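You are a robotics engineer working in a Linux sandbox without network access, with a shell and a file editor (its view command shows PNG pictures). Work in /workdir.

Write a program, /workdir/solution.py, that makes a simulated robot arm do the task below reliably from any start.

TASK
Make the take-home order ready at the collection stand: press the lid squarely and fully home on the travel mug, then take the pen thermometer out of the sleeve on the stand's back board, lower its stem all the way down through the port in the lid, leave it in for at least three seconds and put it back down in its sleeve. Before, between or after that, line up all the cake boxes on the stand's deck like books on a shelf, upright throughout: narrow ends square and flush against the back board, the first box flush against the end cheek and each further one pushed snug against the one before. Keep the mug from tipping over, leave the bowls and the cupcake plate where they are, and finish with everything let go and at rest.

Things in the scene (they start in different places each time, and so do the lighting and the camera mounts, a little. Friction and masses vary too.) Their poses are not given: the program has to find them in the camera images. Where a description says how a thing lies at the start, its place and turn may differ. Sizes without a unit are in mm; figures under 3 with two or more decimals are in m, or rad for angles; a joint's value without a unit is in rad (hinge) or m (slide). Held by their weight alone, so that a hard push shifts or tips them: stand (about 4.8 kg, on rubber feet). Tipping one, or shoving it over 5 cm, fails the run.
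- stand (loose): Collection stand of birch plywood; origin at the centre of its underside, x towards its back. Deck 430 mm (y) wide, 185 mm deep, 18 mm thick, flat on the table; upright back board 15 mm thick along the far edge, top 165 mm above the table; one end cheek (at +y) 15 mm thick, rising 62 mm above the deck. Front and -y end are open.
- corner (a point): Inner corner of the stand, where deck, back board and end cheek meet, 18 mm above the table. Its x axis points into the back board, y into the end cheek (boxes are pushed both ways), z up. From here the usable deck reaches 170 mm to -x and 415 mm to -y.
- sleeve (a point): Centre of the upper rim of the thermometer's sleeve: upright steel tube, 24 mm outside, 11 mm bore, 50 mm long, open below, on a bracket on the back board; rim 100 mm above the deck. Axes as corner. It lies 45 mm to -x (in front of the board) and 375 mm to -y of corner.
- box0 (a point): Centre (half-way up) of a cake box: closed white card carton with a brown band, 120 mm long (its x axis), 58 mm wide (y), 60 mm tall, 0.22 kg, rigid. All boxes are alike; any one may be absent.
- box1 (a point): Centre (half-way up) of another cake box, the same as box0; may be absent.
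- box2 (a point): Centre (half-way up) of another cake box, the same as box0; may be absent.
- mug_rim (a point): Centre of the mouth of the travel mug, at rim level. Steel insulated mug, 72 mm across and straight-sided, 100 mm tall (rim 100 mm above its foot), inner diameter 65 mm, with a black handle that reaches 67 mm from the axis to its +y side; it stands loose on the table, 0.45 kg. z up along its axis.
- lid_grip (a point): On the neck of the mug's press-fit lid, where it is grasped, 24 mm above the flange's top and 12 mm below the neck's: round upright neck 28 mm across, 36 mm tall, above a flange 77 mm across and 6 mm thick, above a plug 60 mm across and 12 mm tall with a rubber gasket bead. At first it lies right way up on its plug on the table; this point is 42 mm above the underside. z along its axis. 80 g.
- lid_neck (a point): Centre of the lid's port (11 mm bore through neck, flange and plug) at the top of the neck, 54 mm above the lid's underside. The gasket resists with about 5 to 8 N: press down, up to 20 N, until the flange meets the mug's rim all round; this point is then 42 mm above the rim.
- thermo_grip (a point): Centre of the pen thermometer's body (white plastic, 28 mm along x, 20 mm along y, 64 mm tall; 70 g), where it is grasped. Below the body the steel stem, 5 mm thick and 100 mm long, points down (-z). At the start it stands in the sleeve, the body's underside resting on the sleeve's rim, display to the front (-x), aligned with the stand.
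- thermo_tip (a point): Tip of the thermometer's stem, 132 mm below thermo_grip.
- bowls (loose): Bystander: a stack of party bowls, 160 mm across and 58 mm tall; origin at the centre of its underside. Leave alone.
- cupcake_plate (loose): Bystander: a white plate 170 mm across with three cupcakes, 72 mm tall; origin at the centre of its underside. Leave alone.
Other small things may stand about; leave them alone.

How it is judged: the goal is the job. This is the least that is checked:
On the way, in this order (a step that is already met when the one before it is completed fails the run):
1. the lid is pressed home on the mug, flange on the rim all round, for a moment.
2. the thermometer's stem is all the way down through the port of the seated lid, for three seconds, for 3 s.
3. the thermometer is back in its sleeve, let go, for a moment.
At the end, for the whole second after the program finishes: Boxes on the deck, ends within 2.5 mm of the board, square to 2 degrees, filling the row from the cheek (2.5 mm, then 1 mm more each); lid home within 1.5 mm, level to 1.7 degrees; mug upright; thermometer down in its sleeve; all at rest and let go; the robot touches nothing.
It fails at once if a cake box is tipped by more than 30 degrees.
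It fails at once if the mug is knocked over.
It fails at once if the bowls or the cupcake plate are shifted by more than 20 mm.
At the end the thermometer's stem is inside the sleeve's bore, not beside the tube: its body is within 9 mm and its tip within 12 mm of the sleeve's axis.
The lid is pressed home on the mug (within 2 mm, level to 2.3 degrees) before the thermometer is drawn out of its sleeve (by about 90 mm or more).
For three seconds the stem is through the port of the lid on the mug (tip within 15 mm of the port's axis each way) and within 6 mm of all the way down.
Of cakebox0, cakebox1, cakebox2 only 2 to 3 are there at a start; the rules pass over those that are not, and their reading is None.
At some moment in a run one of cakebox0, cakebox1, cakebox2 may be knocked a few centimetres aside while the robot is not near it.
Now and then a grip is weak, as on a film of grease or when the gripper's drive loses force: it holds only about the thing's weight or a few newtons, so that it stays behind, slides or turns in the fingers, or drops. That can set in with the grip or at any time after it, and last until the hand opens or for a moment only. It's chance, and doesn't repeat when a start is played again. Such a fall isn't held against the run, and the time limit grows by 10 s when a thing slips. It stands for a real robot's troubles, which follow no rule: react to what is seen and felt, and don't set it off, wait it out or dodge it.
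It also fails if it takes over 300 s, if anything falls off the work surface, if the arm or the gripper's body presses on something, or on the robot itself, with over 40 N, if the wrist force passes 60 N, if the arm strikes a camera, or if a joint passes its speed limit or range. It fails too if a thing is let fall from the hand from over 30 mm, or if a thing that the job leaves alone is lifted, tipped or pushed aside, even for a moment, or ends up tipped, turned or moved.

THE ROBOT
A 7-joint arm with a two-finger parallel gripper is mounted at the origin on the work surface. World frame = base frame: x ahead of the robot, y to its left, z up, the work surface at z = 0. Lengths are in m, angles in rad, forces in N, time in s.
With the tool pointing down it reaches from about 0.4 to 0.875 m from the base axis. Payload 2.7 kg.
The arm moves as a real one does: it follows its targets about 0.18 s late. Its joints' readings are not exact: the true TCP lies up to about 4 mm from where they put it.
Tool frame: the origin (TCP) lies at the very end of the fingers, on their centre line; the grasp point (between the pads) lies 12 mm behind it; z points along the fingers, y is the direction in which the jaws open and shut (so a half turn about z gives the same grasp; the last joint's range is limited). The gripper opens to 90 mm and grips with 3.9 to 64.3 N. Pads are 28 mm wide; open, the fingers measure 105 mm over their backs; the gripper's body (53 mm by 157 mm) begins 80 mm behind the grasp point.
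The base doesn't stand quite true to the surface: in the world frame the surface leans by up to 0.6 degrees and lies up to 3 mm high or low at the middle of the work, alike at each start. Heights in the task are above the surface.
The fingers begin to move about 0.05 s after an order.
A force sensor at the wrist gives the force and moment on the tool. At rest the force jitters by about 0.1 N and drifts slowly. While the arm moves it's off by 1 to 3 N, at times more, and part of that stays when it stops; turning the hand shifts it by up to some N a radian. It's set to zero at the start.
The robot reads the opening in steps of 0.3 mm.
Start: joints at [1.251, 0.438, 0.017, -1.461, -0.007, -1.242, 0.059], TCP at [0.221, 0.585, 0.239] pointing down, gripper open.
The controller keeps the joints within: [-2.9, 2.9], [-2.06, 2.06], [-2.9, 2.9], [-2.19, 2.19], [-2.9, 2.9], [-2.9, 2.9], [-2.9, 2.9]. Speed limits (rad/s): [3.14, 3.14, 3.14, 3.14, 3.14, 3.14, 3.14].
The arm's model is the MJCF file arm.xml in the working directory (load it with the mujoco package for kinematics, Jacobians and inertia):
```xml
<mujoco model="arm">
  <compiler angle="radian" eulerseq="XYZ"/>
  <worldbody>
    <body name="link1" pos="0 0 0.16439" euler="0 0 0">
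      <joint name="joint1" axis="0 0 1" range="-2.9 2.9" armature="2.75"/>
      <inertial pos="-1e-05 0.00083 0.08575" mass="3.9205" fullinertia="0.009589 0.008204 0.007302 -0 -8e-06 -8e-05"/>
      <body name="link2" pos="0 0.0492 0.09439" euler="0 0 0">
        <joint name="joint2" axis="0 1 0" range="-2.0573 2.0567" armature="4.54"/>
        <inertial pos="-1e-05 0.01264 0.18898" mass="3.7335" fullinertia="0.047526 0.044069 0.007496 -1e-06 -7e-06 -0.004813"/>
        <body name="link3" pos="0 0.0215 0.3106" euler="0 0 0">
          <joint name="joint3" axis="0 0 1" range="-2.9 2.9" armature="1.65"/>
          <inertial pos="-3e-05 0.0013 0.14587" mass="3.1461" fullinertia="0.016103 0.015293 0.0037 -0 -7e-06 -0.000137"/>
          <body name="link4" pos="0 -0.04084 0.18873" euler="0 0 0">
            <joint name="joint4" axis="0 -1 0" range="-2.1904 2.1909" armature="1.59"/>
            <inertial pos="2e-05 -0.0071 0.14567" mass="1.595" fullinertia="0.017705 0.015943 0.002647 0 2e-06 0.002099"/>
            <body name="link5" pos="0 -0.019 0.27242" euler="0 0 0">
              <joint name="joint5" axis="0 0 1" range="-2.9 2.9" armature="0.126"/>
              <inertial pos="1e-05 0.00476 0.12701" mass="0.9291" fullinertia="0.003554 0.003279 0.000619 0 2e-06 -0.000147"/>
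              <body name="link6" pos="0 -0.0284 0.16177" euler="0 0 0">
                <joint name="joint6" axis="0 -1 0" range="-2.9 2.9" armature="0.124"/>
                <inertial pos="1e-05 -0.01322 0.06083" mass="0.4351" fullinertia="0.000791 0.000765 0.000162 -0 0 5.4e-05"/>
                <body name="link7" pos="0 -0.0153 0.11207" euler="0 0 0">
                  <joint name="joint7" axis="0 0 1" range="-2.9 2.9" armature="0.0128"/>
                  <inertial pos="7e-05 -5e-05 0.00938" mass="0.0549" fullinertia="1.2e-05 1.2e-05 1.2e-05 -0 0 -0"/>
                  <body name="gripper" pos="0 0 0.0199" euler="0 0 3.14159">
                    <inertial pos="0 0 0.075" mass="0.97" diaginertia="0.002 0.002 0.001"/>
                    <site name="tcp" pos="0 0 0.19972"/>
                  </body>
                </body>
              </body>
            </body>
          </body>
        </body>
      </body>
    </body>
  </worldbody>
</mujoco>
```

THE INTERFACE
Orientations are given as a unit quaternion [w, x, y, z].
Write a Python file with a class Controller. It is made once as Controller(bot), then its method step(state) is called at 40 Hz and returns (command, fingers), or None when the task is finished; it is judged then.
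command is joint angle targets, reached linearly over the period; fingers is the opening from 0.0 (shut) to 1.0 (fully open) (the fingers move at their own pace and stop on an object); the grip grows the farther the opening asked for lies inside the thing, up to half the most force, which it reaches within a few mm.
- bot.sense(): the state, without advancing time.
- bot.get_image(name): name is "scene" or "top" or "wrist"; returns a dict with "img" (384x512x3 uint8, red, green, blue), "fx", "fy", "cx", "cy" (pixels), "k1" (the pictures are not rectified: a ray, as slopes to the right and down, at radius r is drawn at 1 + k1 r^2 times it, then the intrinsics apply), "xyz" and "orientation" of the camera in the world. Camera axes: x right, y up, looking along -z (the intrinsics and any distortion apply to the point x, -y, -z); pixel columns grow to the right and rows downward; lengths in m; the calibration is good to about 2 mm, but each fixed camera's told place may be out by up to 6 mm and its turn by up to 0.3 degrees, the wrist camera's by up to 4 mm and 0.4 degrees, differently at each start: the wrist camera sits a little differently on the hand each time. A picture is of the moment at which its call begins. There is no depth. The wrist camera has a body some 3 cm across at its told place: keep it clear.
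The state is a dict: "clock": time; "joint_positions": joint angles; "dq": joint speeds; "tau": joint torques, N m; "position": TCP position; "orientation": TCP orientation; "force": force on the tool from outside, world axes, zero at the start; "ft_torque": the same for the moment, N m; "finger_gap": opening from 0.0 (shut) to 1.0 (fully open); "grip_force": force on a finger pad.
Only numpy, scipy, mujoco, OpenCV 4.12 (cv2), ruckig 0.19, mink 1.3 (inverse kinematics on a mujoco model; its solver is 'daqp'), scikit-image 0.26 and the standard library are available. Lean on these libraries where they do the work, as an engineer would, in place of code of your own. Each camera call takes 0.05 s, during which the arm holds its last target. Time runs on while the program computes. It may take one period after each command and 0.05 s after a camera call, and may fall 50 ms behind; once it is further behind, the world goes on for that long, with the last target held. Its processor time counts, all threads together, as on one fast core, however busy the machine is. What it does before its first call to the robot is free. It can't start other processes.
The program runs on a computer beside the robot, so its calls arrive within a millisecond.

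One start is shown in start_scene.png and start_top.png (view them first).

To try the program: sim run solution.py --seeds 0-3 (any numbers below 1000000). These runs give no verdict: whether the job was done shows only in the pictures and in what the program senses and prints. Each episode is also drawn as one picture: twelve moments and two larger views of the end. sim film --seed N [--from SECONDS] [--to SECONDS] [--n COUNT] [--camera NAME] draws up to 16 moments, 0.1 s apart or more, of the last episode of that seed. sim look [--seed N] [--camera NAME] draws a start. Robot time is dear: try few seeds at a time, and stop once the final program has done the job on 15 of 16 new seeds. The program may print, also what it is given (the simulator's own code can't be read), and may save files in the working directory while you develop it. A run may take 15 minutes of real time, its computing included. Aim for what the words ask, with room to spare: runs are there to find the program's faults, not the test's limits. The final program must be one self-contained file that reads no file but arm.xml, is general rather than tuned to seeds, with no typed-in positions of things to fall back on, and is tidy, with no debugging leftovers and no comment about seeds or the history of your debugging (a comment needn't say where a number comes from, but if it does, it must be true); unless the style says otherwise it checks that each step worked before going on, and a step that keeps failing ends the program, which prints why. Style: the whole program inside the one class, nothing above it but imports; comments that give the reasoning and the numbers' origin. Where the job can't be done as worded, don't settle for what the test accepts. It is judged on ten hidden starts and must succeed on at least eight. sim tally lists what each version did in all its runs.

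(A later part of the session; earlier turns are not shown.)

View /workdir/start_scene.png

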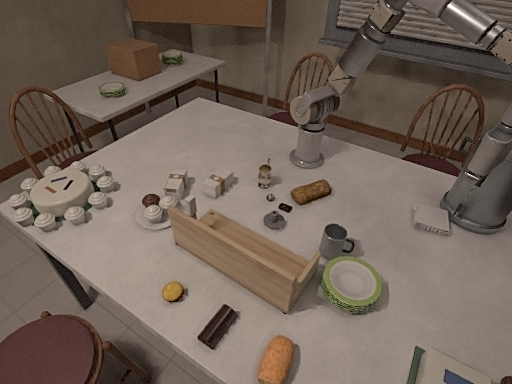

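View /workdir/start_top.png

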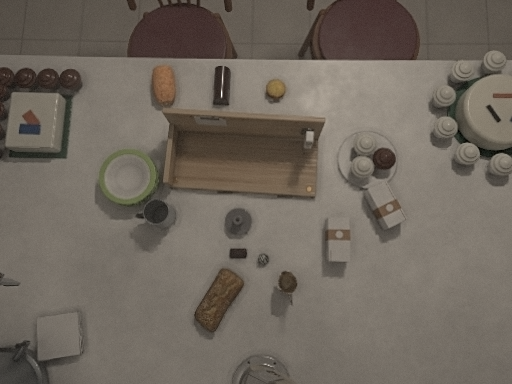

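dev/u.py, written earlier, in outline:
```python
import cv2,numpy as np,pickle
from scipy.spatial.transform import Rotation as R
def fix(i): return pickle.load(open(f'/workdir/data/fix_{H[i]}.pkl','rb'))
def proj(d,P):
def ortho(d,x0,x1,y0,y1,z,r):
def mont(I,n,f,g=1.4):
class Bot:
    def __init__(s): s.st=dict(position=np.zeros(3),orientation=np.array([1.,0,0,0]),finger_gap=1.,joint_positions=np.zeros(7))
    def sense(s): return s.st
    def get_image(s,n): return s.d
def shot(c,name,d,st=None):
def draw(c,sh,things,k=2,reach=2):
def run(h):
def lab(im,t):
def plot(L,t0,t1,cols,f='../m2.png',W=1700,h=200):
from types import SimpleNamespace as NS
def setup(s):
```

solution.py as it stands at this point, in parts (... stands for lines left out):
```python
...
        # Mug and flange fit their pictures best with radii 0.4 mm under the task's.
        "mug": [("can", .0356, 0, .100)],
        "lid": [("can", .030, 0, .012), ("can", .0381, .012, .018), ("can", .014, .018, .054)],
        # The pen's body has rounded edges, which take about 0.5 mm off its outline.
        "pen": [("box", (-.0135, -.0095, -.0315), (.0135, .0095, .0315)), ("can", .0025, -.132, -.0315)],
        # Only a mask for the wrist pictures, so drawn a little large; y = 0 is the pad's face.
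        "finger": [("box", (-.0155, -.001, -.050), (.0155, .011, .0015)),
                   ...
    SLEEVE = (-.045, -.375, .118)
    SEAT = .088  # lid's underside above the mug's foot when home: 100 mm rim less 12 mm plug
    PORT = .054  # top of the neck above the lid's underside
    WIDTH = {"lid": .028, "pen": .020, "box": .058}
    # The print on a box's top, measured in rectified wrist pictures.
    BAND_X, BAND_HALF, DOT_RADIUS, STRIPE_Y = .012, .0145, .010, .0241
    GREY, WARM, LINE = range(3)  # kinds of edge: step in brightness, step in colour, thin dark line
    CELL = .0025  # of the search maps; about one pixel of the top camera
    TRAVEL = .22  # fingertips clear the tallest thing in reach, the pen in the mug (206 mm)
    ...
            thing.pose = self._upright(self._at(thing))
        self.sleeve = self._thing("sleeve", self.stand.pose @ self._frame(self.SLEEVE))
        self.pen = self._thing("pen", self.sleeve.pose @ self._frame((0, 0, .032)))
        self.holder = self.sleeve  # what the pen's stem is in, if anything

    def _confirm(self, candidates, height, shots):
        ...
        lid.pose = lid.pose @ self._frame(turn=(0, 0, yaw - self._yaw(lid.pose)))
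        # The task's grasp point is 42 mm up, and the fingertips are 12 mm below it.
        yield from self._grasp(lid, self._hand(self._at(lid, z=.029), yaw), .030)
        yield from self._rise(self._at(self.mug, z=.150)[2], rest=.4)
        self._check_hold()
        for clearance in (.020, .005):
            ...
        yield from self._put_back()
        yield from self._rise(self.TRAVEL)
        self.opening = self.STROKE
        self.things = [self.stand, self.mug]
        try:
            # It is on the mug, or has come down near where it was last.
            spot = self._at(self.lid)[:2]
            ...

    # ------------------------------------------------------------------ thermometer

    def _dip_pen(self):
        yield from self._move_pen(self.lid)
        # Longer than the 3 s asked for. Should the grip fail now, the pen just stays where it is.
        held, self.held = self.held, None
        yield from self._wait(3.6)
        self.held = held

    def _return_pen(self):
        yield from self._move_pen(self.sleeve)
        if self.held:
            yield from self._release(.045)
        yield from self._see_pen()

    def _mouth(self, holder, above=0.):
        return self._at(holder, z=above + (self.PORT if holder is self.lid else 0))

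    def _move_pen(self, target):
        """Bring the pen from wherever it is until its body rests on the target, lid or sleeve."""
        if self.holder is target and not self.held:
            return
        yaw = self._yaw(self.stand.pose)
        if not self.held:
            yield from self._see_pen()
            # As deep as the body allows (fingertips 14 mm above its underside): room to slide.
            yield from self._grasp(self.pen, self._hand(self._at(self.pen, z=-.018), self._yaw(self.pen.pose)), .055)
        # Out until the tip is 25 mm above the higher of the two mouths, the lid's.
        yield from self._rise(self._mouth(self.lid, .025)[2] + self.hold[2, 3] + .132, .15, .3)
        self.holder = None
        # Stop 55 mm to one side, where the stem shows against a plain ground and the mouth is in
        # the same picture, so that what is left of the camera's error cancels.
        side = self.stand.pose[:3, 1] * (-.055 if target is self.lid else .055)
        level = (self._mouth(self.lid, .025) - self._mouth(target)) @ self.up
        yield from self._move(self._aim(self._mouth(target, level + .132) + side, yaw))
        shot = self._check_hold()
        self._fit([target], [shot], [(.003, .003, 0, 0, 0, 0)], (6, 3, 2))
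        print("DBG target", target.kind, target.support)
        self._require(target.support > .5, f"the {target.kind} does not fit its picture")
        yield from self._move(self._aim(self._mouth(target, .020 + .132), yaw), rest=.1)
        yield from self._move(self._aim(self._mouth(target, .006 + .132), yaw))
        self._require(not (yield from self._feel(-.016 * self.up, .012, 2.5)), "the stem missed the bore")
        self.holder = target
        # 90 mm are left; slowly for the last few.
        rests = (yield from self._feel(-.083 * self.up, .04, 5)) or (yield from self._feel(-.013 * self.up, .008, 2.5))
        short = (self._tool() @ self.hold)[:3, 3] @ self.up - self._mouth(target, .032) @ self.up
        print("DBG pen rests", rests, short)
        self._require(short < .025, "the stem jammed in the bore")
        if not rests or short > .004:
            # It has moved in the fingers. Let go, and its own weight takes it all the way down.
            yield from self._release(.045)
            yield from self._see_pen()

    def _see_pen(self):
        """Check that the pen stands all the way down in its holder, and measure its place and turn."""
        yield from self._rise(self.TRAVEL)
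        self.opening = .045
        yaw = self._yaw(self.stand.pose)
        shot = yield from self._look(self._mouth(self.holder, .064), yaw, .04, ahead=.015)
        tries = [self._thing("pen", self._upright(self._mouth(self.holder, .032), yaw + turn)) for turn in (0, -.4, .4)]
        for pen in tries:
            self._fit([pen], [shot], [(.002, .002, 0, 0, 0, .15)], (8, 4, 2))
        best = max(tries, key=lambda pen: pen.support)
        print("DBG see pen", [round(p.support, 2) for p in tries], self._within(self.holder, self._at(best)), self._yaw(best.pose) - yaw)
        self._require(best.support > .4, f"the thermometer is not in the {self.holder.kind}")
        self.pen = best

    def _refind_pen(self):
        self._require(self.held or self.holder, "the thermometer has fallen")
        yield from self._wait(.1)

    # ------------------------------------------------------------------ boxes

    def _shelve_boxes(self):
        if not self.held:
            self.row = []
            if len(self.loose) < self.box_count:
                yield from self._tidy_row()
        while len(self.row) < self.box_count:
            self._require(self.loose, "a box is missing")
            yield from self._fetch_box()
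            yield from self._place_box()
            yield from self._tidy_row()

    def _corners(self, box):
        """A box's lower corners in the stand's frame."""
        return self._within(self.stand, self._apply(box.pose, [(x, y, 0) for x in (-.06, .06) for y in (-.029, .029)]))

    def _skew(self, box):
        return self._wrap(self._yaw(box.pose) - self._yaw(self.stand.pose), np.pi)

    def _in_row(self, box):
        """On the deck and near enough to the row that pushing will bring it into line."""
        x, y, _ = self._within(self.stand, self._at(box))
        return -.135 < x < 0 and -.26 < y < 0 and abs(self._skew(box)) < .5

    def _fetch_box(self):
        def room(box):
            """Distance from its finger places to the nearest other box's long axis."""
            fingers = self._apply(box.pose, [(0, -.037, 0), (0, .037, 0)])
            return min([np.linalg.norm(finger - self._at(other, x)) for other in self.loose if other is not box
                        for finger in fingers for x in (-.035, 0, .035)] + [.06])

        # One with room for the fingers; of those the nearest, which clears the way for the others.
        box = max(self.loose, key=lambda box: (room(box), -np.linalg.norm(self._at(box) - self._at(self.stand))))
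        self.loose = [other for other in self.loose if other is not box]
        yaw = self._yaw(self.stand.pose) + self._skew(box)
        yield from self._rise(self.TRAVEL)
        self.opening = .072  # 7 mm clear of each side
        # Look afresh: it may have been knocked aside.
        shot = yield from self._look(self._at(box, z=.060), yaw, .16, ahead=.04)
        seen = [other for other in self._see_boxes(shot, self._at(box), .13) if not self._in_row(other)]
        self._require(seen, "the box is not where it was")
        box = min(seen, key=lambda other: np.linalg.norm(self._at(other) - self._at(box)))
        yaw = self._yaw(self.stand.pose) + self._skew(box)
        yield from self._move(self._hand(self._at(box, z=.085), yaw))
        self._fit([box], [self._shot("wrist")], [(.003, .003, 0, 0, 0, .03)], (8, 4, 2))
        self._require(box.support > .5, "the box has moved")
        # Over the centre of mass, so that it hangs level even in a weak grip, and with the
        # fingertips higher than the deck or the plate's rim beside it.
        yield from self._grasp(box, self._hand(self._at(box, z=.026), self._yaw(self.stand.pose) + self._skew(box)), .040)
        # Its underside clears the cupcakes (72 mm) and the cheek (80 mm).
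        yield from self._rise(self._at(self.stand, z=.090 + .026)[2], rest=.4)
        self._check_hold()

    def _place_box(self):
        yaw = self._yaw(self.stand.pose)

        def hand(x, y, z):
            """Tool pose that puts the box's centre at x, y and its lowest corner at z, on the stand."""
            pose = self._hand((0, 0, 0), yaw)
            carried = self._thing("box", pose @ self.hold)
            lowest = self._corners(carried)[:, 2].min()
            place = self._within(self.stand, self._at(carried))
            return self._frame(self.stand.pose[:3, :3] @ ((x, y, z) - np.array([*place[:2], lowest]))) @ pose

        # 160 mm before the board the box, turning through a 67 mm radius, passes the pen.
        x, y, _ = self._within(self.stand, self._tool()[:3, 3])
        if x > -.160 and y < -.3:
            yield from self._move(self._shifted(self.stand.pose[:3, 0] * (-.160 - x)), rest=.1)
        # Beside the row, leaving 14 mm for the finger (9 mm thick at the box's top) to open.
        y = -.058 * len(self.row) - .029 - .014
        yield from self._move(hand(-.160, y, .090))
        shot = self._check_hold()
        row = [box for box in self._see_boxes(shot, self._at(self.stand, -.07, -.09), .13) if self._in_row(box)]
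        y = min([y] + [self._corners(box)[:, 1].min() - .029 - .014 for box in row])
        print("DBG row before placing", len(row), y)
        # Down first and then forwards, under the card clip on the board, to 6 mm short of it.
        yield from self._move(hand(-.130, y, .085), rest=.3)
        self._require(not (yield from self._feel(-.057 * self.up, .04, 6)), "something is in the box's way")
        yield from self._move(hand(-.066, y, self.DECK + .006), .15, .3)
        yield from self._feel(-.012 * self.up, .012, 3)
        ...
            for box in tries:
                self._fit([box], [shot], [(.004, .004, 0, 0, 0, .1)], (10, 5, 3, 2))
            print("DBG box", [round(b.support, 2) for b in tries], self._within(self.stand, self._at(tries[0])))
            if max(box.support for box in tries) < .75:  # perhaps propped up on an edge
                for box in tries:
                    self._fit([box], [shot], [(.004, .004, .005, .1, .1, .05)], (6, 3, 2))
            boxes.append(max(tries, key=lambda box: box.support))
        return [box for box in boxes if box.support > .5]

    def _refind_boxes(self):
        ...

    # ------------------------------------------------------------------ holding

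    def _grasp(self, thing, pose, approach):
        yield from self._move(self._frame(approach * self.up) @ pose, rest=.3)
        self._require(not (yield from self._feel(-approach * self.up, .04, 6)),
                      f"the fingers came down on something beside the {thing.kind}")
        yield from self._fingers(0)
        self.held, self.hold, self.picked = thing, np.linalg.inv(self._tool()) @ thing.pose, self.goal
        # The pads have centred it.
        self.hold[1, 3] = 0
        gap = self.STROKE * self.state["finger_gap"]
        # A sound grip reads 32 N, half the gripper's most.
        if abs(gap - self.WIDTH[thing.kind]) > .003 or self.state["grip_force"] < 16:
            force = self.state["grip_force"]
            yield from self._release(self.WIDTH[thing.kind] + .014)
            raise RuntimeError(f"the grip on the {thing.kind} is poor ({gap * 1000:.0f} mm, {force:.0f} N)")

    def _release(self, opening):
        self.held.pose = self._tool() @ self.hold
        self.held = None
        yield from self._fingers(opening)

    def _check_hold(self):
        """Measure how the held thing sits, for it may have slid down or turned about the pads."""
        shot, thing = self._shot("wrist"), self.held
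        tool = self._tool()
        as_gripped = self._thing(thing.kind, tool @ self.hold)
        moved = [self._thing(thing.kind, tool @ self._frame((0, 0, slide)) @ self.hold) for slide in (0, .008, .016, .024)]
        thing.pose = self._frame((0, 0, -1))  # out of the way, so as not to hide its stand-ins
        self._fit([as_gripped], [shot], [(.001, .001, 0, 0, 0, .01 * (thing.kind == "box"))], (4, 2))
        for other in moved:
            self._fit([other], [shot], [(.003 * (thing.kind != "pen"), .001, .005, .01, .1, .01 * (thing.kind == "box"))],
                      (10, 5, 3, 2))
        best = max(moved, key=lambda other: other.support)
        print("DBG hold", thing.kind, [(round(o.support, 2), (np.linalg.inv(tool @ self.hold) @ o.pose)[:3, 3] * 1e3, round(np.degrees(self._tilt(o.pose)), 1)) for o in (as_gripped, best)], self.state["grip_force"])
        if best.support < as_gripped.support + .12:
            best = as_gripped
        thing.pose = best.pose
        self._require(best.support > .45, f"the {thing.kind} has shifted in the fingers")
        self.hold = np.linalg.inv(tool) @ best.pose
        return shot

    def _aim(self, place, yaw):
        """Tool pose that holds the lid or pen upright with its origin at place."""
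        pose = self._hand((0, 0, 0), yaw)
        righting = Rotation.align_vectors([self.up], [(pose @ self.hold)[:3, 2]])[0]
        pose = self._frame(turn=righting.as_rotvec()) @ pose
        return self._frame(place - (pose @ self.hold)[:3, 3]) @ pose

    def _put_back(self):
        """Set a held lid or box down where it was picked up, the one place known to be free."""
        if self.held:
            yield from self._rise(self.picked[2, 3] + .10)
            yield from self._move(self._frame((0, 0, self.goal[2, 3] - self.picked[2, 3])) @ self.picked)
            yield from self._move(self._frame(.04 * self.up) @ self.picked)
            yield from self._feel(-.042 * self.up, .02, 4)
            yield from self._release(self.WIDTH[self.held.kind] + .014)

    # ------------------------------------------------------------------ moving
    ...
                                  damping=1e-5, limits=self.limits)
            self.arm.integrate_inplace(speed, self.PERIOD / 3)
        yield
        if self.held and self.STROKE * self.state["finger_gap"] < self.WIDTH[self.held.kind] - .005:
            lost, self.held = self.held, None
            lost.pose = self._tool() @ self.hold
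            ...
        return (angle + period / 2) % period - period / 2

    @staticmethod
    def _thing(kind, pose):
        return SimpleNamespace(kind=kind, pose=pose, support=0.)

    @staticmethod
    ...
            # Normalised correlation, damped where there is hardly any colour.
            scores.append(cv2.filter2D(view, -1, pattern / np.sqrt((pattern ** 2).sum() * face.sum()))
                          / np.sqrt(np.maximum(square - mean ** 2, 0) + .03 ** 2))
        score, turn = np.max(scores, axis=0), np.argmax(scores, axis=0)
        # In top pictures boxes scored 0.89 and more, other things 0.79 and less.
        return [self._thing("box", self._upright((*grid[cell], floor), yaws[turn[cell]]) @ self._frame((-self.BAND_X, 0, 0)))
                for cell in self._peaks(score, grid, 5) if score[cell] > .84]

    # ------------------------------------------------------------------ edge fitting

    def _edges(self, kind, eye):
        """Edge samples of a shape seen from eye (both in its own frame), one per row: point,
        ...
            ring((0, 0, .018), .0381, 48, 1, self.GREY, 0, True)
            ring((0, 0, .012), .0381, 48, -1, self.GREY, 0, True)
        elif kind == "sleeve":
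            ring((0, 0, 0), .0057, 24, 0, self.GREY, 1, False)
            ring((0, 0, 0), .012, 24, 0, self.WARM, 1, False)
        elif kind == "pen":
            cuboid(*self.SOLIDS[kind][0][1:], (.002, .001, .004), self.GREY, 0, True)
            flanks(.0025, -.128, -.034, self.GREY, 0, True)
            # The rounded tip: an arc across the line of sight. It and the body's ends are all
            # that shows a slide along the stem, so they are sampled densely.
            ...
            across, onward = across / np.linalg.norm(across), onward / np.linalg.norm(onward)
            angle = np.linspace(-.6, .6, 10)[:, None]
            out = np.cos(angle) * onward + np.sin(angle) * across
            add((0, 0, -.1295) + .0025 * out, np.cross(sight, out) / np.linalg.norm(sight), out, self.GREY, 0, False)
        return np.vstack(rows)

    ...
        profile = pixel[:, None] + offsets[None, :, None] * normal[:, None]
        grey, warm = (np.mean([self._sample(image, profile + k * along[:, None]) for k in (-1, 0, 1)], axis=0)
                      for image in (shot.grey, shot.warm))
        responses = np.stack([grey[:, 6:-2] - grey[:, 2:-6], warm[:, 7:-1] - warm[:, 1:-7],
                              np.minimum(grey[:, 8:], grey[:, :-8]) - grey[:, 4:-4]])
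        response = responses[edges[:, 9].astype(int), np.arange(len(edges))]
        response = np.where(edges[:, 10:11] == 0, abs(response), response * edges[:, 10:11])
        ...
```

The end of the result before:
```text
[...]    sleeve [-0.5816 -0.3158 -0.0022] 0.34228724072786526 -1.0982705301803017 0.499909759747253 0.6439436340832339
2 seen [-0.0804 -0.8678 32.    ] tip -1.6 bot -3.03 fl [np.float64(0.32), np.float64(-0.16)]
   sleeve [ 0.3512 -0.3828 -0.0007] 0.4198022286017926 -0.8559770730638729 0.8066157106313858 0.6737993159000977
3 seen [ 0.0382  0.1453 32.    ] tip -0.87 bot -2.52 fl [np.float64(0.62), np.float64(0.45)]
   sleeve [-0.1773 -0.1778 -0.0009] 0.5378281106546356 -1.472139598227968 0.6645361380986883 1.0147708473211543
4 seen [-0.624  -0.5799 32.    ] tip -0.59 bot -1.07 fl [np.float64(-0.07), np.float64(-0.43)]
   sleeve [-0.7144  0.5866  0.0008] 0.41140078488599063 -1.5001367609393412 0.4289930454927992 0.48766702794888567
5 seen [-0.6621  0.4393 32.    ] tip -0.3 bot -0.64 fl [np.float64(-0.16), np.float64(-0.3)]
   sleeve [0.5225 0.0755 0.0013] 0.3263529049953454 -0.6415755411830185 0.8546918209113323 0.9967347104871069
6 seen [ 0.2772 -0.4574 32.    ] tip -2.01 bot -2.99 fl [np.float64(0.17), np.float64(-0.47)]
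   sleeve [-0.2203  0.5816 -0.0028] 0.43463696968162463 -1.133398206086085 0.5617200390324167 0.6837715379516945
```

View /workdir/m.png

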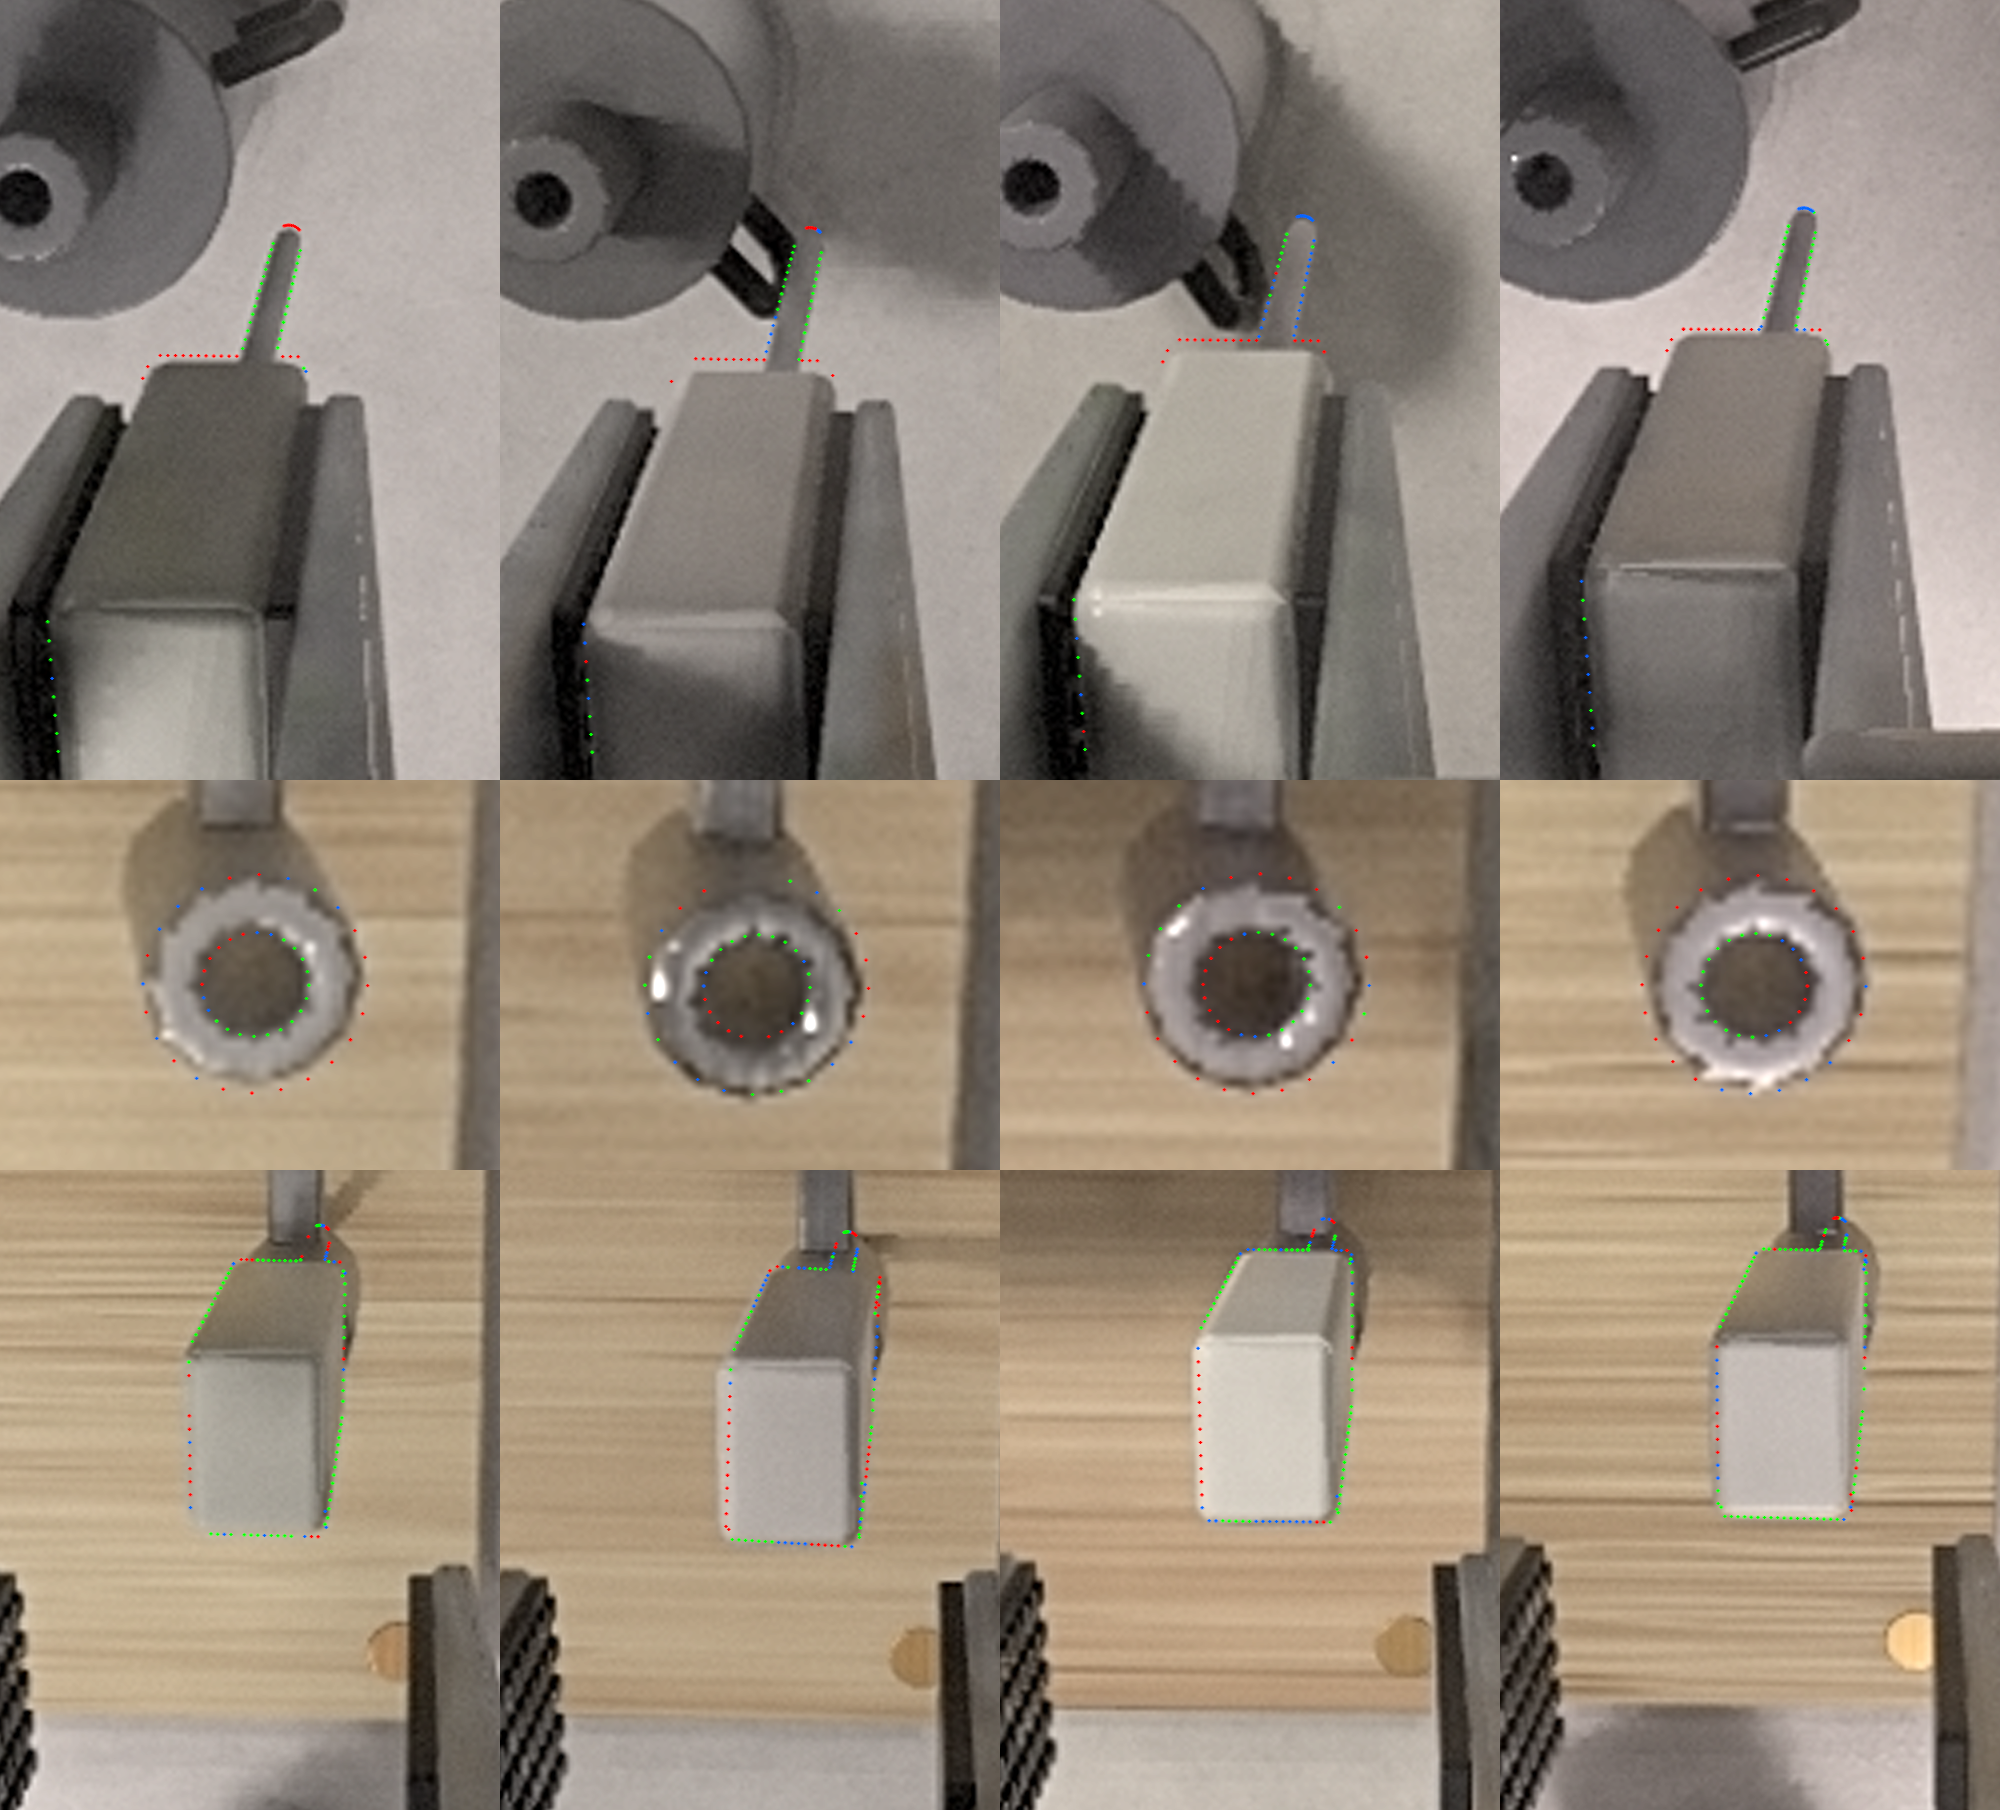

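```bash
cd /workdir; cat > dev/e1.py <<'E'
s=open('solution.py').read()
def rep(a,b,n=1):
    global s
    assert s.count(a)>=1,a
    s=s.replace(a,b)
def between(a,b,new):
    global s
    i=s.index(a); j=s.index(b,i); s=s[:i]+new+s[j:]
rep('''    GREY, WARM, LINE = range(3)  # kinds of edge: step in brightness, step in colour, thin dark line''',
'''    # Kinds of edge: a step in brightness, in colour or in either, and a thin dark line.
    GREY, WARM, EITHER, LINE = range(4)''')
rep('''    WIDTH = {"lid": .028, "pen": .020, "box": .058}''','''    WIDTHS = {"lid": [.028], "pen": [.020, .028], "box": [.058]}
    FIRM = 28  # N on a pad; a sound grip reads 32, half the gripper's most''')
rep('''take about 0.5 mm off its outline.
        "pen": [("box", (-.0135, -.0095, -.0315), (.0135, .0095, .0315)), ("can", .0025, -.132, -.0315)],''',
'''take up to 1 mm off its outline.
        "pen": [("box", (-.0136, -.0097, -.031), (.0136, .0097, .031)), ("can", .0025, -.132, -.031)],''')
rep('''        responses = np.stack([grey[:, 6:-2] - grey[:, 2:-6], warm[:, 7:-1] - warm[:, 1:-7],
                              np.minimum(grey[:, 8:], grey[:, :-8]) - grey[:, 4:-4]])''',
'''        steps = grey[:, 6:-2] - grey[:, 2:-6], warm[:, 7:-1] - warm[:, 1:-7]
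        responses = np.stack([*steps, np.hypot(*steps), np.minimum(grey[:, 8:], grey[:, :-8]) - grey[:, 4:-4]])''')
rep('''            ring((0, 0, 0), .0057, 24, 0, self.GREY, 1, False)
            ring((0, 0, 0), .012, 24, 0, self.WARM, 1, False)''','''            # Its rim is chamfered: the flat, grey part measures 6 to 11.2 mm in radius.
            ring((0, 0, 0), .006, 24, 0, self.GREY, 1, False)
            ring((0, 0, 0), .0112, 24, 0, self.WARM, 1, False)''')
rep("(.002, .001, .004), self.GREY, 0, True)","(.002, .001, .003), self.EITHER, 1, True)")
rep("flanks(.0025, -.128, -.034, self.GREY, 0, True)","flanks(.0025, -.128, -.034, self.EITHER, 1, True)")
rep("out, self.GREY, 0, False)","out, self.EITHER, 1, False)")
rep('''        score, turn = np.max(scores, axis=0), np.argmax(scores, axis=0)
        # In top''','''        # A strip of deck between white things passes for a band, but has no dot.
        radius = np.linalg.norm(offset, axis=0)
        dot, around = (cv2.filter2D(view, -1, area / area.sum()) for area in (radius < .005, abs(radius - .013) < .002))
        score, turn = np.max(scores, axis=0) * (dot < .65 * around), np.argmax(scores, axis=0)
        # In top''')
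rep('''            if max(box.support for box in tries) < .75:''','''            if max(box.support for box in tries) < .8:''')
rep("return [box for box in boxes if box.support > .5]","return [box for box in boxes if box.support > .6]")
rep('''        self.holder = self.sleeve  # what''','''        self.things.append(self.sleeve)
        self.holder = self.sleeve  # what''')
rep("self.things = [self.stand, self.mug]\n","self.things = [self.stand, self.mug, self.sleeve]\n")
rep("yield from self._rise(self._at(self.mug, z=.150)[2], rest=.4)","yield from self._lift(self._at(self.mug, z=.150)[2])")
rep("yield from self._rise(self._at(self.stand, z=.090 + .026)[2], rest=.4)","yield from self._lift(self._at(self.stand, z=.090 + .026)[2])")
between("    def _dip_pen","    # ------------------------------------------------------------------ boxes",'''    def _dip_pen(self):
        yield from self._move_pen(self.lid)
        yield from self._wait(3.6)  # 3 s are asked for

    def _return_pen(self):
        yield from self._move_pen(self.sleeve)
        if self.held:
            yield from self._release(.045)
        yield from self._see_pen()

    def _mouth(self, holder, above=0.):
        return self._at(holder, z=above + (self.PORT if holder is self.lid else 0))

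    def _move_pen(self, target):
        """Bring the pen from wherever it is until its body rests on the target, lid or sleeve."""
        if self.holder is target and not self.held:
            return
        yaw = self._yaw(self.stand.pose)
        if not self.held:
            yield from self._see_pen()
            # As deep as the body allows (fingertips 14 mm above its underside): room to slide.
            turn = self._wrap(self._yaw(self.pen.pose) - yaw, np.pi / 2)
            yield from self._grasp(self.pen, self._hand(self._at(self.pen, z=-.018), yaw + turn), .055)
        # Out until the tip is 25 mm above the higher of the two mouths, the lid's.
        yield from self._lift(self._mouth(self.lid, .025)[2] + self.hold[2, 3] + .132, .15)
        self.holder = None
        # Stop 55 mm to one side, where the stem shows against a plain ground and the mouth is in
        # the same picture, so that what is left of the camera's error cancels.
        side = self.stand.pose[:3, 1] * (-.055 if target is self.lid else .055)
        level = (self._mouth(self.lid, .025) - self._mouth(target)) @ self.up
        yield from self._move(self._aim(self._mouth(target, level + .132) + side, yaw))
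        shot = self._check_hold()
        self._fit([target], [shot], [(.003, .003, 0, 0, 0, 0)], (6, 3, 2))
        print("DBG target", target.kind, target.support)
        self._require(target.support > .4, f"the {target.kind} does not fit its picture")
        yield from self._insert_pen(target, yaw)

    def _insert_pen(self, target, yaw):
        yield from self._move(self._aim(self._mouth(target, .020 + .132), yaw), rest=.1)
        # The stem has 3 mm of play in either bore: if it meets the rim, try that far to each side.
        for x, y in ((0, 0), (.003, 0), (-.003, 0), (0, .003), (0, -.003)):
            yield from self._move(self._aim(self._mouth(target, .006 + .132) + (x, y, 0), yaw))
            if not (yield from self._feel(-.016 * self.up, .012, 2.5)):
                break
            print("DBG missed", x, y)
        else:
            raise RuntimeError("the stem missed the bore")
        self.holder = target
        # 90 mm are left; slowly for the last few.
        rests = (yield from self._feel(-.083 * self.up, .04, 5)) or (yield from self._feel(-.013 * self.up, .008, 2.5))
        short = ((self._tool() @ self.hold)[:3, 3] - self._mouth(target, .032)) @ self.up
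        print("DBG pen rests", rests, short)
        self._require(short < .025, "the stem jammed in the bore")
        if not rests or abs(short) > .004:
            # It has moved in the fingers. Let go, and its own weight takes it all the way down.
            yield from self._release(.045)
            yield from self._see_pen()

    def _see_pen(self):
        """Check that the pen stands all the way down in its holder, and measure its place and turn."""
        yield from self._rise(self.TRAVEL)
        self.opening = .045
        shot = yield from self._look(self._mouth(self.holder, .064), self._yaw(self.stand.pose), .04, ahead=.015)
        tries = [self._thing("pen", self._upright(self._mouth(self.holder, .032), self._yaw(self.pen.pose) + turn))
                 for turn in np.radians(np.arange(0, 180, 30))]
        for pen in tries:
            self._fit([pen], [shot], [(.002, .002, 0, 0, 0, .15)], (8, 4, 2))
        best = max(tries, key=lambda pen: pen.support)
        print("DBG see pen", [round(p.support, 2) for p in tries], self._within(self.holder, self._at(best)), self._yaw(best.pose) - self._yaw(self.stand.pose))
        self._require(best.support > .6, f"the thermometer is not in the {self.holder.kind}")
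        self.pen = best

    def _refind_pen(self):
        if self.held and self.hold[2, 2] > -.85:  # not hanging from the fingers: a rescue broke off
            yield from self._put_back()
        if self.held:
            return
        for self.holder in (self.lid, self.sleeve):
            if np.hypot(*self._within(self.holder, self._at(self.pen, z=-.132))[:2]) < .015:
                try:  # let go over a bore, it has most likely slid home
                    return (yield from self._see_pen())
                except RuntimeError:
                    pass
        self.holder = None
        yield from self._rescue_pen()

    def _rescue_pen(self):
        """Stand a fallen pen in its sleeve again.

        Taken with the hand leaning 45 degrees along it, it is upright when the hand leans 45 degrees
        the other way. That takes room, so it is first laid along the deck, which is still empty.
        """
        yield from self._rise(self.TRAVEL)
        self.opening = .050
        # It topples over its tip, so it lies within about its length of where it fell.
        spot = self._at(self.pen) * (1, 1, 0)
        shot = yield from self._look(spot, self._bearing(self.pen), .36, ahead=0)
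        self.pen = self._find_lying_pen(shot, self._grid(spot[:2], (.27, .27)))
        yield from self._see_lying_pen()
        heading = self._heading(self.pen)
        yaw = self._bearing(self.pen) + self._wrap(heading - self._bearing(self.pen), np.pi)
        yield from self._grasp(self.pen, self._hand(self._at(self.pen) - .005 * self.up, yaw), .035)
        yield from self._lift(.19)  # over the back board
        along = self._yaw(self.stand.pose) - np.pi / 2
        self.picked = self._hand(self._at(self.stand, -.100, -.200, self.DECK + .005), along + yaw - heading)
        yield from self._put_back()
        yield from self._rise(.12)

        yield from self._see_lying_pen()
        # Leaning, the fingers' corners are 10 mm lower than the TCP.
        grip = self._at(self.pen, z=-.008)
        grip += (self.DECK + .0135 - self._within(self.stand, grip)[2]) * self.up
        pose = self._hand(grip, self._heading(self.pen), -np.pi / 4)
        yield from self._move(self._frame(.12 * self.up) @ pose, rest=0)
        yield from self._grasp(self.pen, pose, .04)
        yield from self._lift(.08)
        self._check_hold()
        yield from self._rise(.28)
        yield from self._move(self._aim(self._mouth(self.sleeve, .03 + .132), along))
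        yield from self._insert_pen(self.sleeve, along)
        if self.held:
            yield from self._release(.045)

    def _heading(self, pen):
        """Where a lying pen's stem points."""
        return np.arctan2(-pen.pose[1, 2], -pen.pose[0, 2])

    def _see_lying_pen(self):
        """Measure a lying pen from two sides, which gives its height as well."""
        middle = self._at(self.pen, z=-.04)
        shots = []
        for turn in (.7, -.7):
            shots.append((yield from self._look(middle, self._bearing(self.pen) + turn, .17)))
        # Its body is 28 by 20 mm, and it may lie on either face.
        tries = [self._thing("pen", self.pen.pose @ self._frame(turn=(0, 0, turn))) for turn in (0, np.pi / 2)]
        for pen in tries:
            self._fit([pen], shots, [(.005, .005, .005, .05, .05, 0)])
        self.pen = max(tries, key=lambda pen: pen.support)
        print("DBG lying", [round(p.support, 2) for p in tries], self._within(self.stand, self._at(self.pen)), self._heading(self.pen), self.pen.pose[2, 2])
        self._require(self.pen.support > .55, "the fallen thermometer is not to be seen")

''')
between("    def _grasp","    def _check_hold",'''    def _grasp(self, thing, pose, approach):
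        yield from self._move(self._frame(approach * self.up) @ pose, rest=.3)
        self._require(not (yield from self._feel(-approach * self.up, .04, 6)),
                      f"the fingers came down on something beside the {thing.kind}")
        opening = self.opening
        yield from self._fingers(0)
        self.width, force = self.STROKE * self.state["finger_gap"], self.state["grip_force"]
        if min(abs(self.width - width) for width in self.WIDTHS[thing.kind]) > .003 or force < self.FIRM:
            yield from self._fingers(opening)
            raise RuntimeError(f"the grip on the {thing.kind} is poor ({self.width * 1000:.0f} mm, {force:.0f} N)")
        self.held, self.hold, self.picked = thing, np.linalg.inv(self._tool()) @ thing.pose, self.goal
        self.hold[1, 3] = 0  # the pads have centred it

    def _lift(self, height, speed=.3):
        """Lift the held thing; should the grip give way while it is still low, set it down again."""
        start = self.goal[2, 3]
        for waypoint in self._path(self._shifted(max(height - start, 0) * self.up), speed):
            yield from self._command(waypoint)
            if self.state["grip_force"] < self.FIRM and self._tool()[2, 3] < start + .07:
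                thing, self.held = self.held, None
                yield from self._command(self._tool())
                yield from self._wait(.2)
                yield from self._feel(min(start - self.goal[2, 3], -.001) * self.up, .03, 4)
                yield from self._fingers(self.width + .014)
                raise RuntimeError(f"the grip on the {thing.kind} gave way")
        yield from self._wait(.35)

    def _release(self, opening):
        self.held.pose = self._tool() @ self.hold
        self.held = None
        yield from self._fingers(opening)

''')
between("    def _check_hold","    def _aim",'''    def _check_hold(self):
        """Measure how the held thing sits, for it may have slid down or turned about the pads."""
        shot, thing, tool = self._shot("wrist"), self.held, self._tool()

        def measure(slide, turn, spread, reaches):
            # The middle of the pads is about 20 mm behind the TCP.
            moved = self._frame((0, 0, slide - .020), (0, turn, 0)) @ self._frame((0, 0, .020))
            thing.pose = tool @ moved @ self.hold
            own_axes = np.reshape(spread, (2, 3)) @ abs(self.hold[:3, :3]).round(1)
            self._fit([thing], [shot], [own_axes.ravel()], reaches)
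            return self._thing(thing.kind, thing.pose, thing.support)

        # Seen from one side, the pen sliding down looks much like the pen sitting further forward.
        # Only the slide is likely, so it is not left free in both.
        spin = .01 if thing.kind == "box" else 0
        free = (0 if thing.kind == "pen" else .003, .001, .005, .01, .1, spin)
        as_gripped = measure(0, 0, (.0003, .001, .002 * (thing.kind == "pen"), .003, .003, spin), (5, 3, 2))
        tries = [measure(slide, 0, free, (10, 5, 3, 2)) for slide in (0, .008, .016, .024)]
        if max(other.support for other in tries) < .7:
            tries += [measure(slide, turn, free, (14, 7, 3, 2)) for slide in (0, .015) for turn in (-.4, -.2, .2, .4)]
        best = max(tries, key=lambda other: other.support)
        print("DBG hold", thing.kind, [(round(o.support, 2), (np.linalg.inv(tool) @ o.pose - self.hold)[:3, 3] * 1e3, round(np.degrees(self._tilt(o.pose)), 1)) for o in (as_gripped, best)], round(self.state["grip_force"]))
        # The freer fit always does a little better; believe it only if it does much better.
        if best.support < as_gripped.support + .18:
            best = as_gripped
        thing.pose = best.pose
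        self._require(best.support > .45, f"the {thing.kind} has shifted in the fingers")
        self.hold = np.linalg.inv(tool) @ best.pose
        return shot

''')
rep('''    def _thing(kind, pose):
        return SimpleNamespace(kind=kind, pose=pose, support=0.)''','''    def _thing(kind, pose, support=0.):
        return SimpleNamespace(kind=kind, pose=pose, support=support)''')
rep('self.WIDTH[self.held.kind] - .005','self.width - .005')
rep('self.WIDTH[self.held.kind] + .014','self.width + .014')
rep('"""Set a held lid or box down where it was picked up, the one place known to be free."""','"""Set a held thing down at a place known to be free, as a rule where it was picked up."""')
rep('''        yield from self._move(hand(-.160, y, .090))
''','''        yield from self._move(hand(-.160, y, .090), rest=0)
        self.picked = hand(-.100, -.245, self.DECK)  # from here on the free end of the deck is nearer
        yield from self._move(hand(-.130, y, .090))
''')
rep('''        yield from self._move(hand(-.130, y, .085), rest=.3)
        self._require(not (yield from self._feel(-.057 * self.up''','''        yield from self._move(hand(-.130, y, .090), rest=.1)
        self._require(not (yield from self._feel(-.062 * self.up''')
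rep('''    # ------------------------------------------------------------------ edge fitting
''','''    def _find_lying_pen(self, shot, grid):
        """Search for a thin line that ends in an oblong, then fit the likeliest."""
        maps = [np.log(self._plan_view(shot, shot.grey, grid, .020) + 5),
                self._plan_view(shot, shot.warm / (shot.grey + 10), grid, .020)]
        slopes = np.array([[cv2.Sobel(view, cv2.CV_32F, 0, 1), cv2.Sobel(view, cv2.CV_32F, 1, 0)] for view in maps])
        offset = np.mgrid[-54:55, -54:55] * self.CELL
        headings = np.radians(np.arange(0, 360, 4))
        scores = []
        for heading in headings:
            axes = self._frame(turn=(0, 0, -heading))[:2, :2]
            x, y = np.tensordot(axes, offset, 1)
            along, across = np.tensordot(axes, slopes, (1, 1))
            shading = across[0] / (abs(across[0]) + .15)
            along, across = (size / (size + .15) for size in (np.hypot(*along), np.hypot(*across)))
            stem = (x > .036) & (x < .130) & (abs(y) < .004)
            sides, ends = (abs(x) < .030) & (abs(abs(y) - .012) < .003), (abs(abs(x) - .032) < .003) & (abs(y) < .010)
            parts = [abs(cv2.filter2D(shading, -1, stem * y / abs(stem * y).sum())),
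                     cv2.filter2D(across, -1, sides / sides.sum()), cv2.filter2D(along, -1, ends / ends.sum())]
            scores.append(np.prod(parts, axis=0))  # all three must be there
        score, turn = np.max(scores, axis=0), np.argmax(scores, axis=0)
        tries = []
        for cell in self._peaks(score, grid, 10):
            lying = self._upright((*grid[cell], .020), headings[turn[cell]]) @ self._frame(turn=(0, -np.pi / 2, 0))
            tries += [self._thing("pen", lying @ self._frame(turn=(0, 0, face))) for face in (0, np.pi / 2)]
        for pen in tries:
            self._fit([pen], [shot], [(.005, .005, .005, .03, .03, 0)], (6, 3, 2))
        print("DBG fallen", [round(p.support, 2) for p in tries], [round(score[c], 3) for c in self._peaks(score, grid, 10)])
        return max(tries, key=lambda pen: pen.support)

    # ------------------------------------------------------------------ edge fitting
''')
open('solution.py','w').write(s)
E
python dev/e1.py; cat > dev/t9.py <<'E'
from u import *
import sys; sys.path.insert(0,'/workdir')
from solution import Controller
for i in range(24):
    c=Controller(Bot()); F=fix(i); top=shot(c,'top',F['top']); op=c._peaks
    def pk(score,grid,n):
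        r=op(score,grid,n); print(i,[round(float(score[x]),2) for x in r],end='; '); return r
    c._peaks=pk; c._find_boxes(top,c._grid())
print()
for h in range(1,7):
  S,L=run(h)
  idx=[i for i,s in enumerate(S) if s[0]=='wrist' and abs(s[1]['finger_gap']*90-20)<2]
  for i in idx[:2]:
    c,sh=setup(S[i]); c.state=S[i][1]; c.held=c.T['pen']; c._check_hold()
  s=c.T['sleeve']; c._fit([s],[sh],[(.003,.003,0,0,0,0)],(6,3,2)); print('sleeve',s.support)
  for i in (idx[0]-1,idx[-1]+1):
    c,sh=setup(S[i]); c.sleeve=c.holder=c.T['sleeve']; c.things.append(c.sleeve); c.lid=c.T['lid']; c.pen=c.T['pen']; c.goal=np.eye(4); c.goal[2,3]=1
    def look(*a,**k):
        return sh
        yield
    c._look=look; list(c._see_pen())
  # empty holders
  for i,k in ((idx[1],'sleeve'),(idx[0]-2,'lid')):
    c,sh=setup(S[i]); c.sleeve=c.T['sleeve']; c.things.append(c.sleeve); c.lid=c.T['lid']; c.holder=c.T[k]; c.pen=c.T['pen']; c.goal=np.eye(4); c.goal[2,3]=1;c._look=look
    try: list(c._see_pen())
    except RuntimeError: print('    empty ok')
E
python dev/t9.py | sed 's/np.float64//g; s/array//g'
```

```text
0 [0.95, 0.94, 0.71, 0.71, 0.67]; 1 [0.94, 0.94, 0.72, 0.62, 0.55]; 2 [0.95, 0.95, 0.68, 0.64, 0.51]; 3 [0.94, 0.92, 0.57, 0.56, 0.56]; 4 [0.94, 0.93, 0.67, 0.58, 0.56]; 5 [0.94, 0.93, 0.71, 0.66, 0.56]; 6 [0.92, 0.92, 0.92, 0.67, 0.59]; 7 [0.94, 0.93, 0.62, 0.57, 0.53]; 8 [0.96, 0.94, 0.71, 0.55, 0.53]; 9 [0.95, 0.94, 0.93, 0.68, 0.68]; 10 [0.92, 0.91, 0.66, 0.59, 0.56]; 11 [0.95, 0.93, 0.68, 0.66, 0.58]; 12 [0.95, 0.95, 0.61, 0.54, 0.53]; 13 [0.94, 0.92, 0.57, 0.53, 0.52]; 14 [0.95, 0.95, 0.94, 0.7, 0.63]; 15 [0.92, 0.92, 0.57, 0.53, 0.52]; 16 [0.94, 0.93, 0.66, 0.63, 0.53]; 17 [0.93, 0.92, 0.91, 0.67, 0.59]; 18 [0.92, 0.92, 0.68, 0.63, 0.6]; 19 [0.94, 0.93, 0.65, 0.59, 0.54]; 20 [0.92, 0.9, 0.89, 0.66, 0.62]; 21 [0.93, 0.92, 0.58, 0.56, 0.51]; 22 [0.94, 0.92, 0.61, 0.55, 0.54]; 23 [0.94, 0.93, 0.67, 0.57, 0.56]; 
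DBG hold pen [((0.94), ([-0.2457,  0.2366, -1.0632]), (0.2)), ((0.95), ([ 0.    ,  0.5446, -1.9203]), (0.4))] 32
DBG hold pen [((0.95), ([-0.049 , -0.0606,  0.3099]), (0.1)), ((0.95), ([-0.0002,  0.1016,  0.3466]), (0.2))] 32
sleeve 1.0
DBG see pen [(0.86), (0.66), (0.44), (0.32), (0.32), (0.51)] [-0.     -0.0006  0.032 ] -0.04231403454307505
DBG see pen [(0.87), (0.87), (0.41), (0.63), (0.32), (0.39)] [ 0.0008 -0.001   0.032 ] -0.03549341548659926
DBG see pen [(0.46), (0.55), (0.36), (0.39), (0.3), (0.33)] [-0.0019 -0.0018  0.032 ] 0.41320892008600413
    empty ok
DBG see pen [(0.28), (0.17), (0.2), (0.22), (0.15), (0.35)] [-0.0004  0.0011  0.086 ] 2.678589629151806
    empty ok
DBG hold pen [((0.9), ([-0.2655,  0.7212, -3.2422]), (0.4)), ((0.9), ([ 0.0024,  0.8889, -4.0786]), (0.5))] 32
DBG hold pen [((0.92), ([-0.015 ,  0.1263, -0.1808]), (0.2)), ((0.92), ([ 0.0026,  0.1022, -0.0236]), (0.2))] 32
sleeve 0.8333333333333334
DBG see pen [(0.76), (0.51), (0.42), (0.31), (0.27), (0.59)] [-0.0003 -0.0008  0.032 ] -0.07029186292432277
DBG see pen [(0.84), (0.77), (0.45), (0.63), (0.32), (0.5)] [ 0.0009 -0.002   0.032 ] -0.06944071316404016
DBG see pen [(0.39), (0.55), (0.31), (0.29), (0.34), (0.27)] [-0.0012 -0.002   0.032 ] 0.46838634955527614
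    empty ok
DBG see pen [(0.33), (0.23), (0.2), (0.25), (0.31), (0.23)] [-0.0013 -0.0021  0.086 ] -0.007336040997323594
    empty ok
DBG hold pen [((0.9), ([-0.2079,  0.7799, -3.1022]), (0.2)), ((0.91), ([ 0.0014,  0.941 , -3.8008]), (0.3))] 32
DBG hold pen [((0.98), ([-0.0255,  0.0957, -0.219 ]), (0.1)), ((0.98), ([ 0.0002,  0.1751, -0.5037]), (0.2))] 32
sleeve 0.8333333333333334
DBG see pen [(0.83), (0.47), (0.44), (0.31), (0.23), (0.54)] [-0.0001  0.0001  0.032 ] -0.02648073636520732
DBG see pen [(0.72), (0.58), (0.49), (0.31), (0.25), (0.61)] [ 0.0015 -0.0001  0.032 ] -0.11595300915154774
DBG see pen [(0.46), (0.57), (0.4), (0.36), (0.35), (0.27)] [ 0.0008 -0.0005  0.032 ] 0.4880240789720295
    empty ok
DBG see pen [(0.33), (0.21), (0.29), (0.32), (0.28), (0.32)] [ 0.0006 -0.0002  0.086 ] -0.08889035848996116
    empty ok
DBG hold pen [((0.93), ([-0.1649,  0.3859, -0.9011]), (0.3)), ((0.98), ([ 0.0003,  0.6931, -1.9593]), (0.4))] 32
DBG hold pen [((0.93), ([ 0.0102, -0.1125,  0.4689]), (0.1)), ((0.95), ([ 0.0012,  0.2822, -0.0175]), (0.3))] 32
sleeve 0.9791666666666666
DBG see pen [(0.91), (0.59), (0.49), (0.32), (0.33), (0.52)] [-0.0008 -0.0005  0.032 ] -0.04164121917693468
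DBG see pen [(0.85), (0.67), (0.43), (0.33), (0.32), (0.5)] [ 0.0005 -0.0003  0.032 ] -0.033312547473899765
DBG see pen [(0.52), (0.64), (0.43), (0.34), (0.5), (0.48)] [0.0005 0.0003 0.032 ] 0.4145928927853397
DBG see pen [(0.29), (0.22), (0.2), (0.24), (0.23), (0.31)] [-0.      0.0008  0.086 ] 2.705205633928978
    empty ok
DBG hold pen [((0.94), ([-0.1215,  0.2281, -0.4402]), (0.4)), ((0.94), ([ 0.0003,  0.3282, -0.9221]), (0.5))] 32
DBG hold pen [((0.95), ([-0.0452,  0.0322,  0.3472]), (0.1)), ((0.97), ([-0.    ,  0.0677,  0.1745]), (0.1))] 32
sleeve 0.8958333333333334
DBG see pen [(0.72), (0.38), (0.45), (0.29), (0.28), (0.53)] [-0.0007  0.0005  0.032 ] -0.125593370269906
DBG see pen [(0.74), (0.62), (0.44), (0.32), (0.25), (0.46)] [ 0.0008 -0.0003  0.032 ] -0.1174626124210623
DBG see pen [(0.52), (0.46), (0.43), (0.42), (0.31), (0.21)] [-0.0037 -0.0019  0.032 ] -0.022793522839317785
    empty ok
DBG see pen [(0.32), (0.35), (0.19), (0.26), (0.25), (0.38)] [0.0012 0.0001 0.086 ] 2.5994470766754305
    empty ok
DBG hold pen [((0.96), ([-0.3775,  0.8638, -2.9684]), (0.4)), ((0.96), ([ 0.0017,  1.0447, -3.8763]), (0.6))] 32
DBG hold pen [((0.91), ([-0.0157, -0.0343,  0.1213]), (0.0)), ((0.96), ([ 0.0014,  0.4049, -0.0632]), (0.2))] 32
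sleeve 0.9791666666666666
DBG see pen [(0.64), (0.33), (0.42), (0.54), (0.36), (0.62)] [-0.0003 -0.0006  0.032 ] -0.08634778458963882
DBG see pen [(0.67), (0.37), (0.49), (0.4), (0.33), (0.42)] [ 0.0013 -0.0009  0.032 ] -0.0932618088172654
DBG see pen [(0.55), (0.58), (0.46), (0.45), (0.46), (0.41)] [-0.0001 -0.0002  0.032 ] 0.3954555135135423
    empty ok
DBG see pen [(0.38), (0.23), (0.28), (0.27), (0.22), (0.24)] [-0.0008 -0.002   0.086 ] 0.004930160736118686
    empty ok
```

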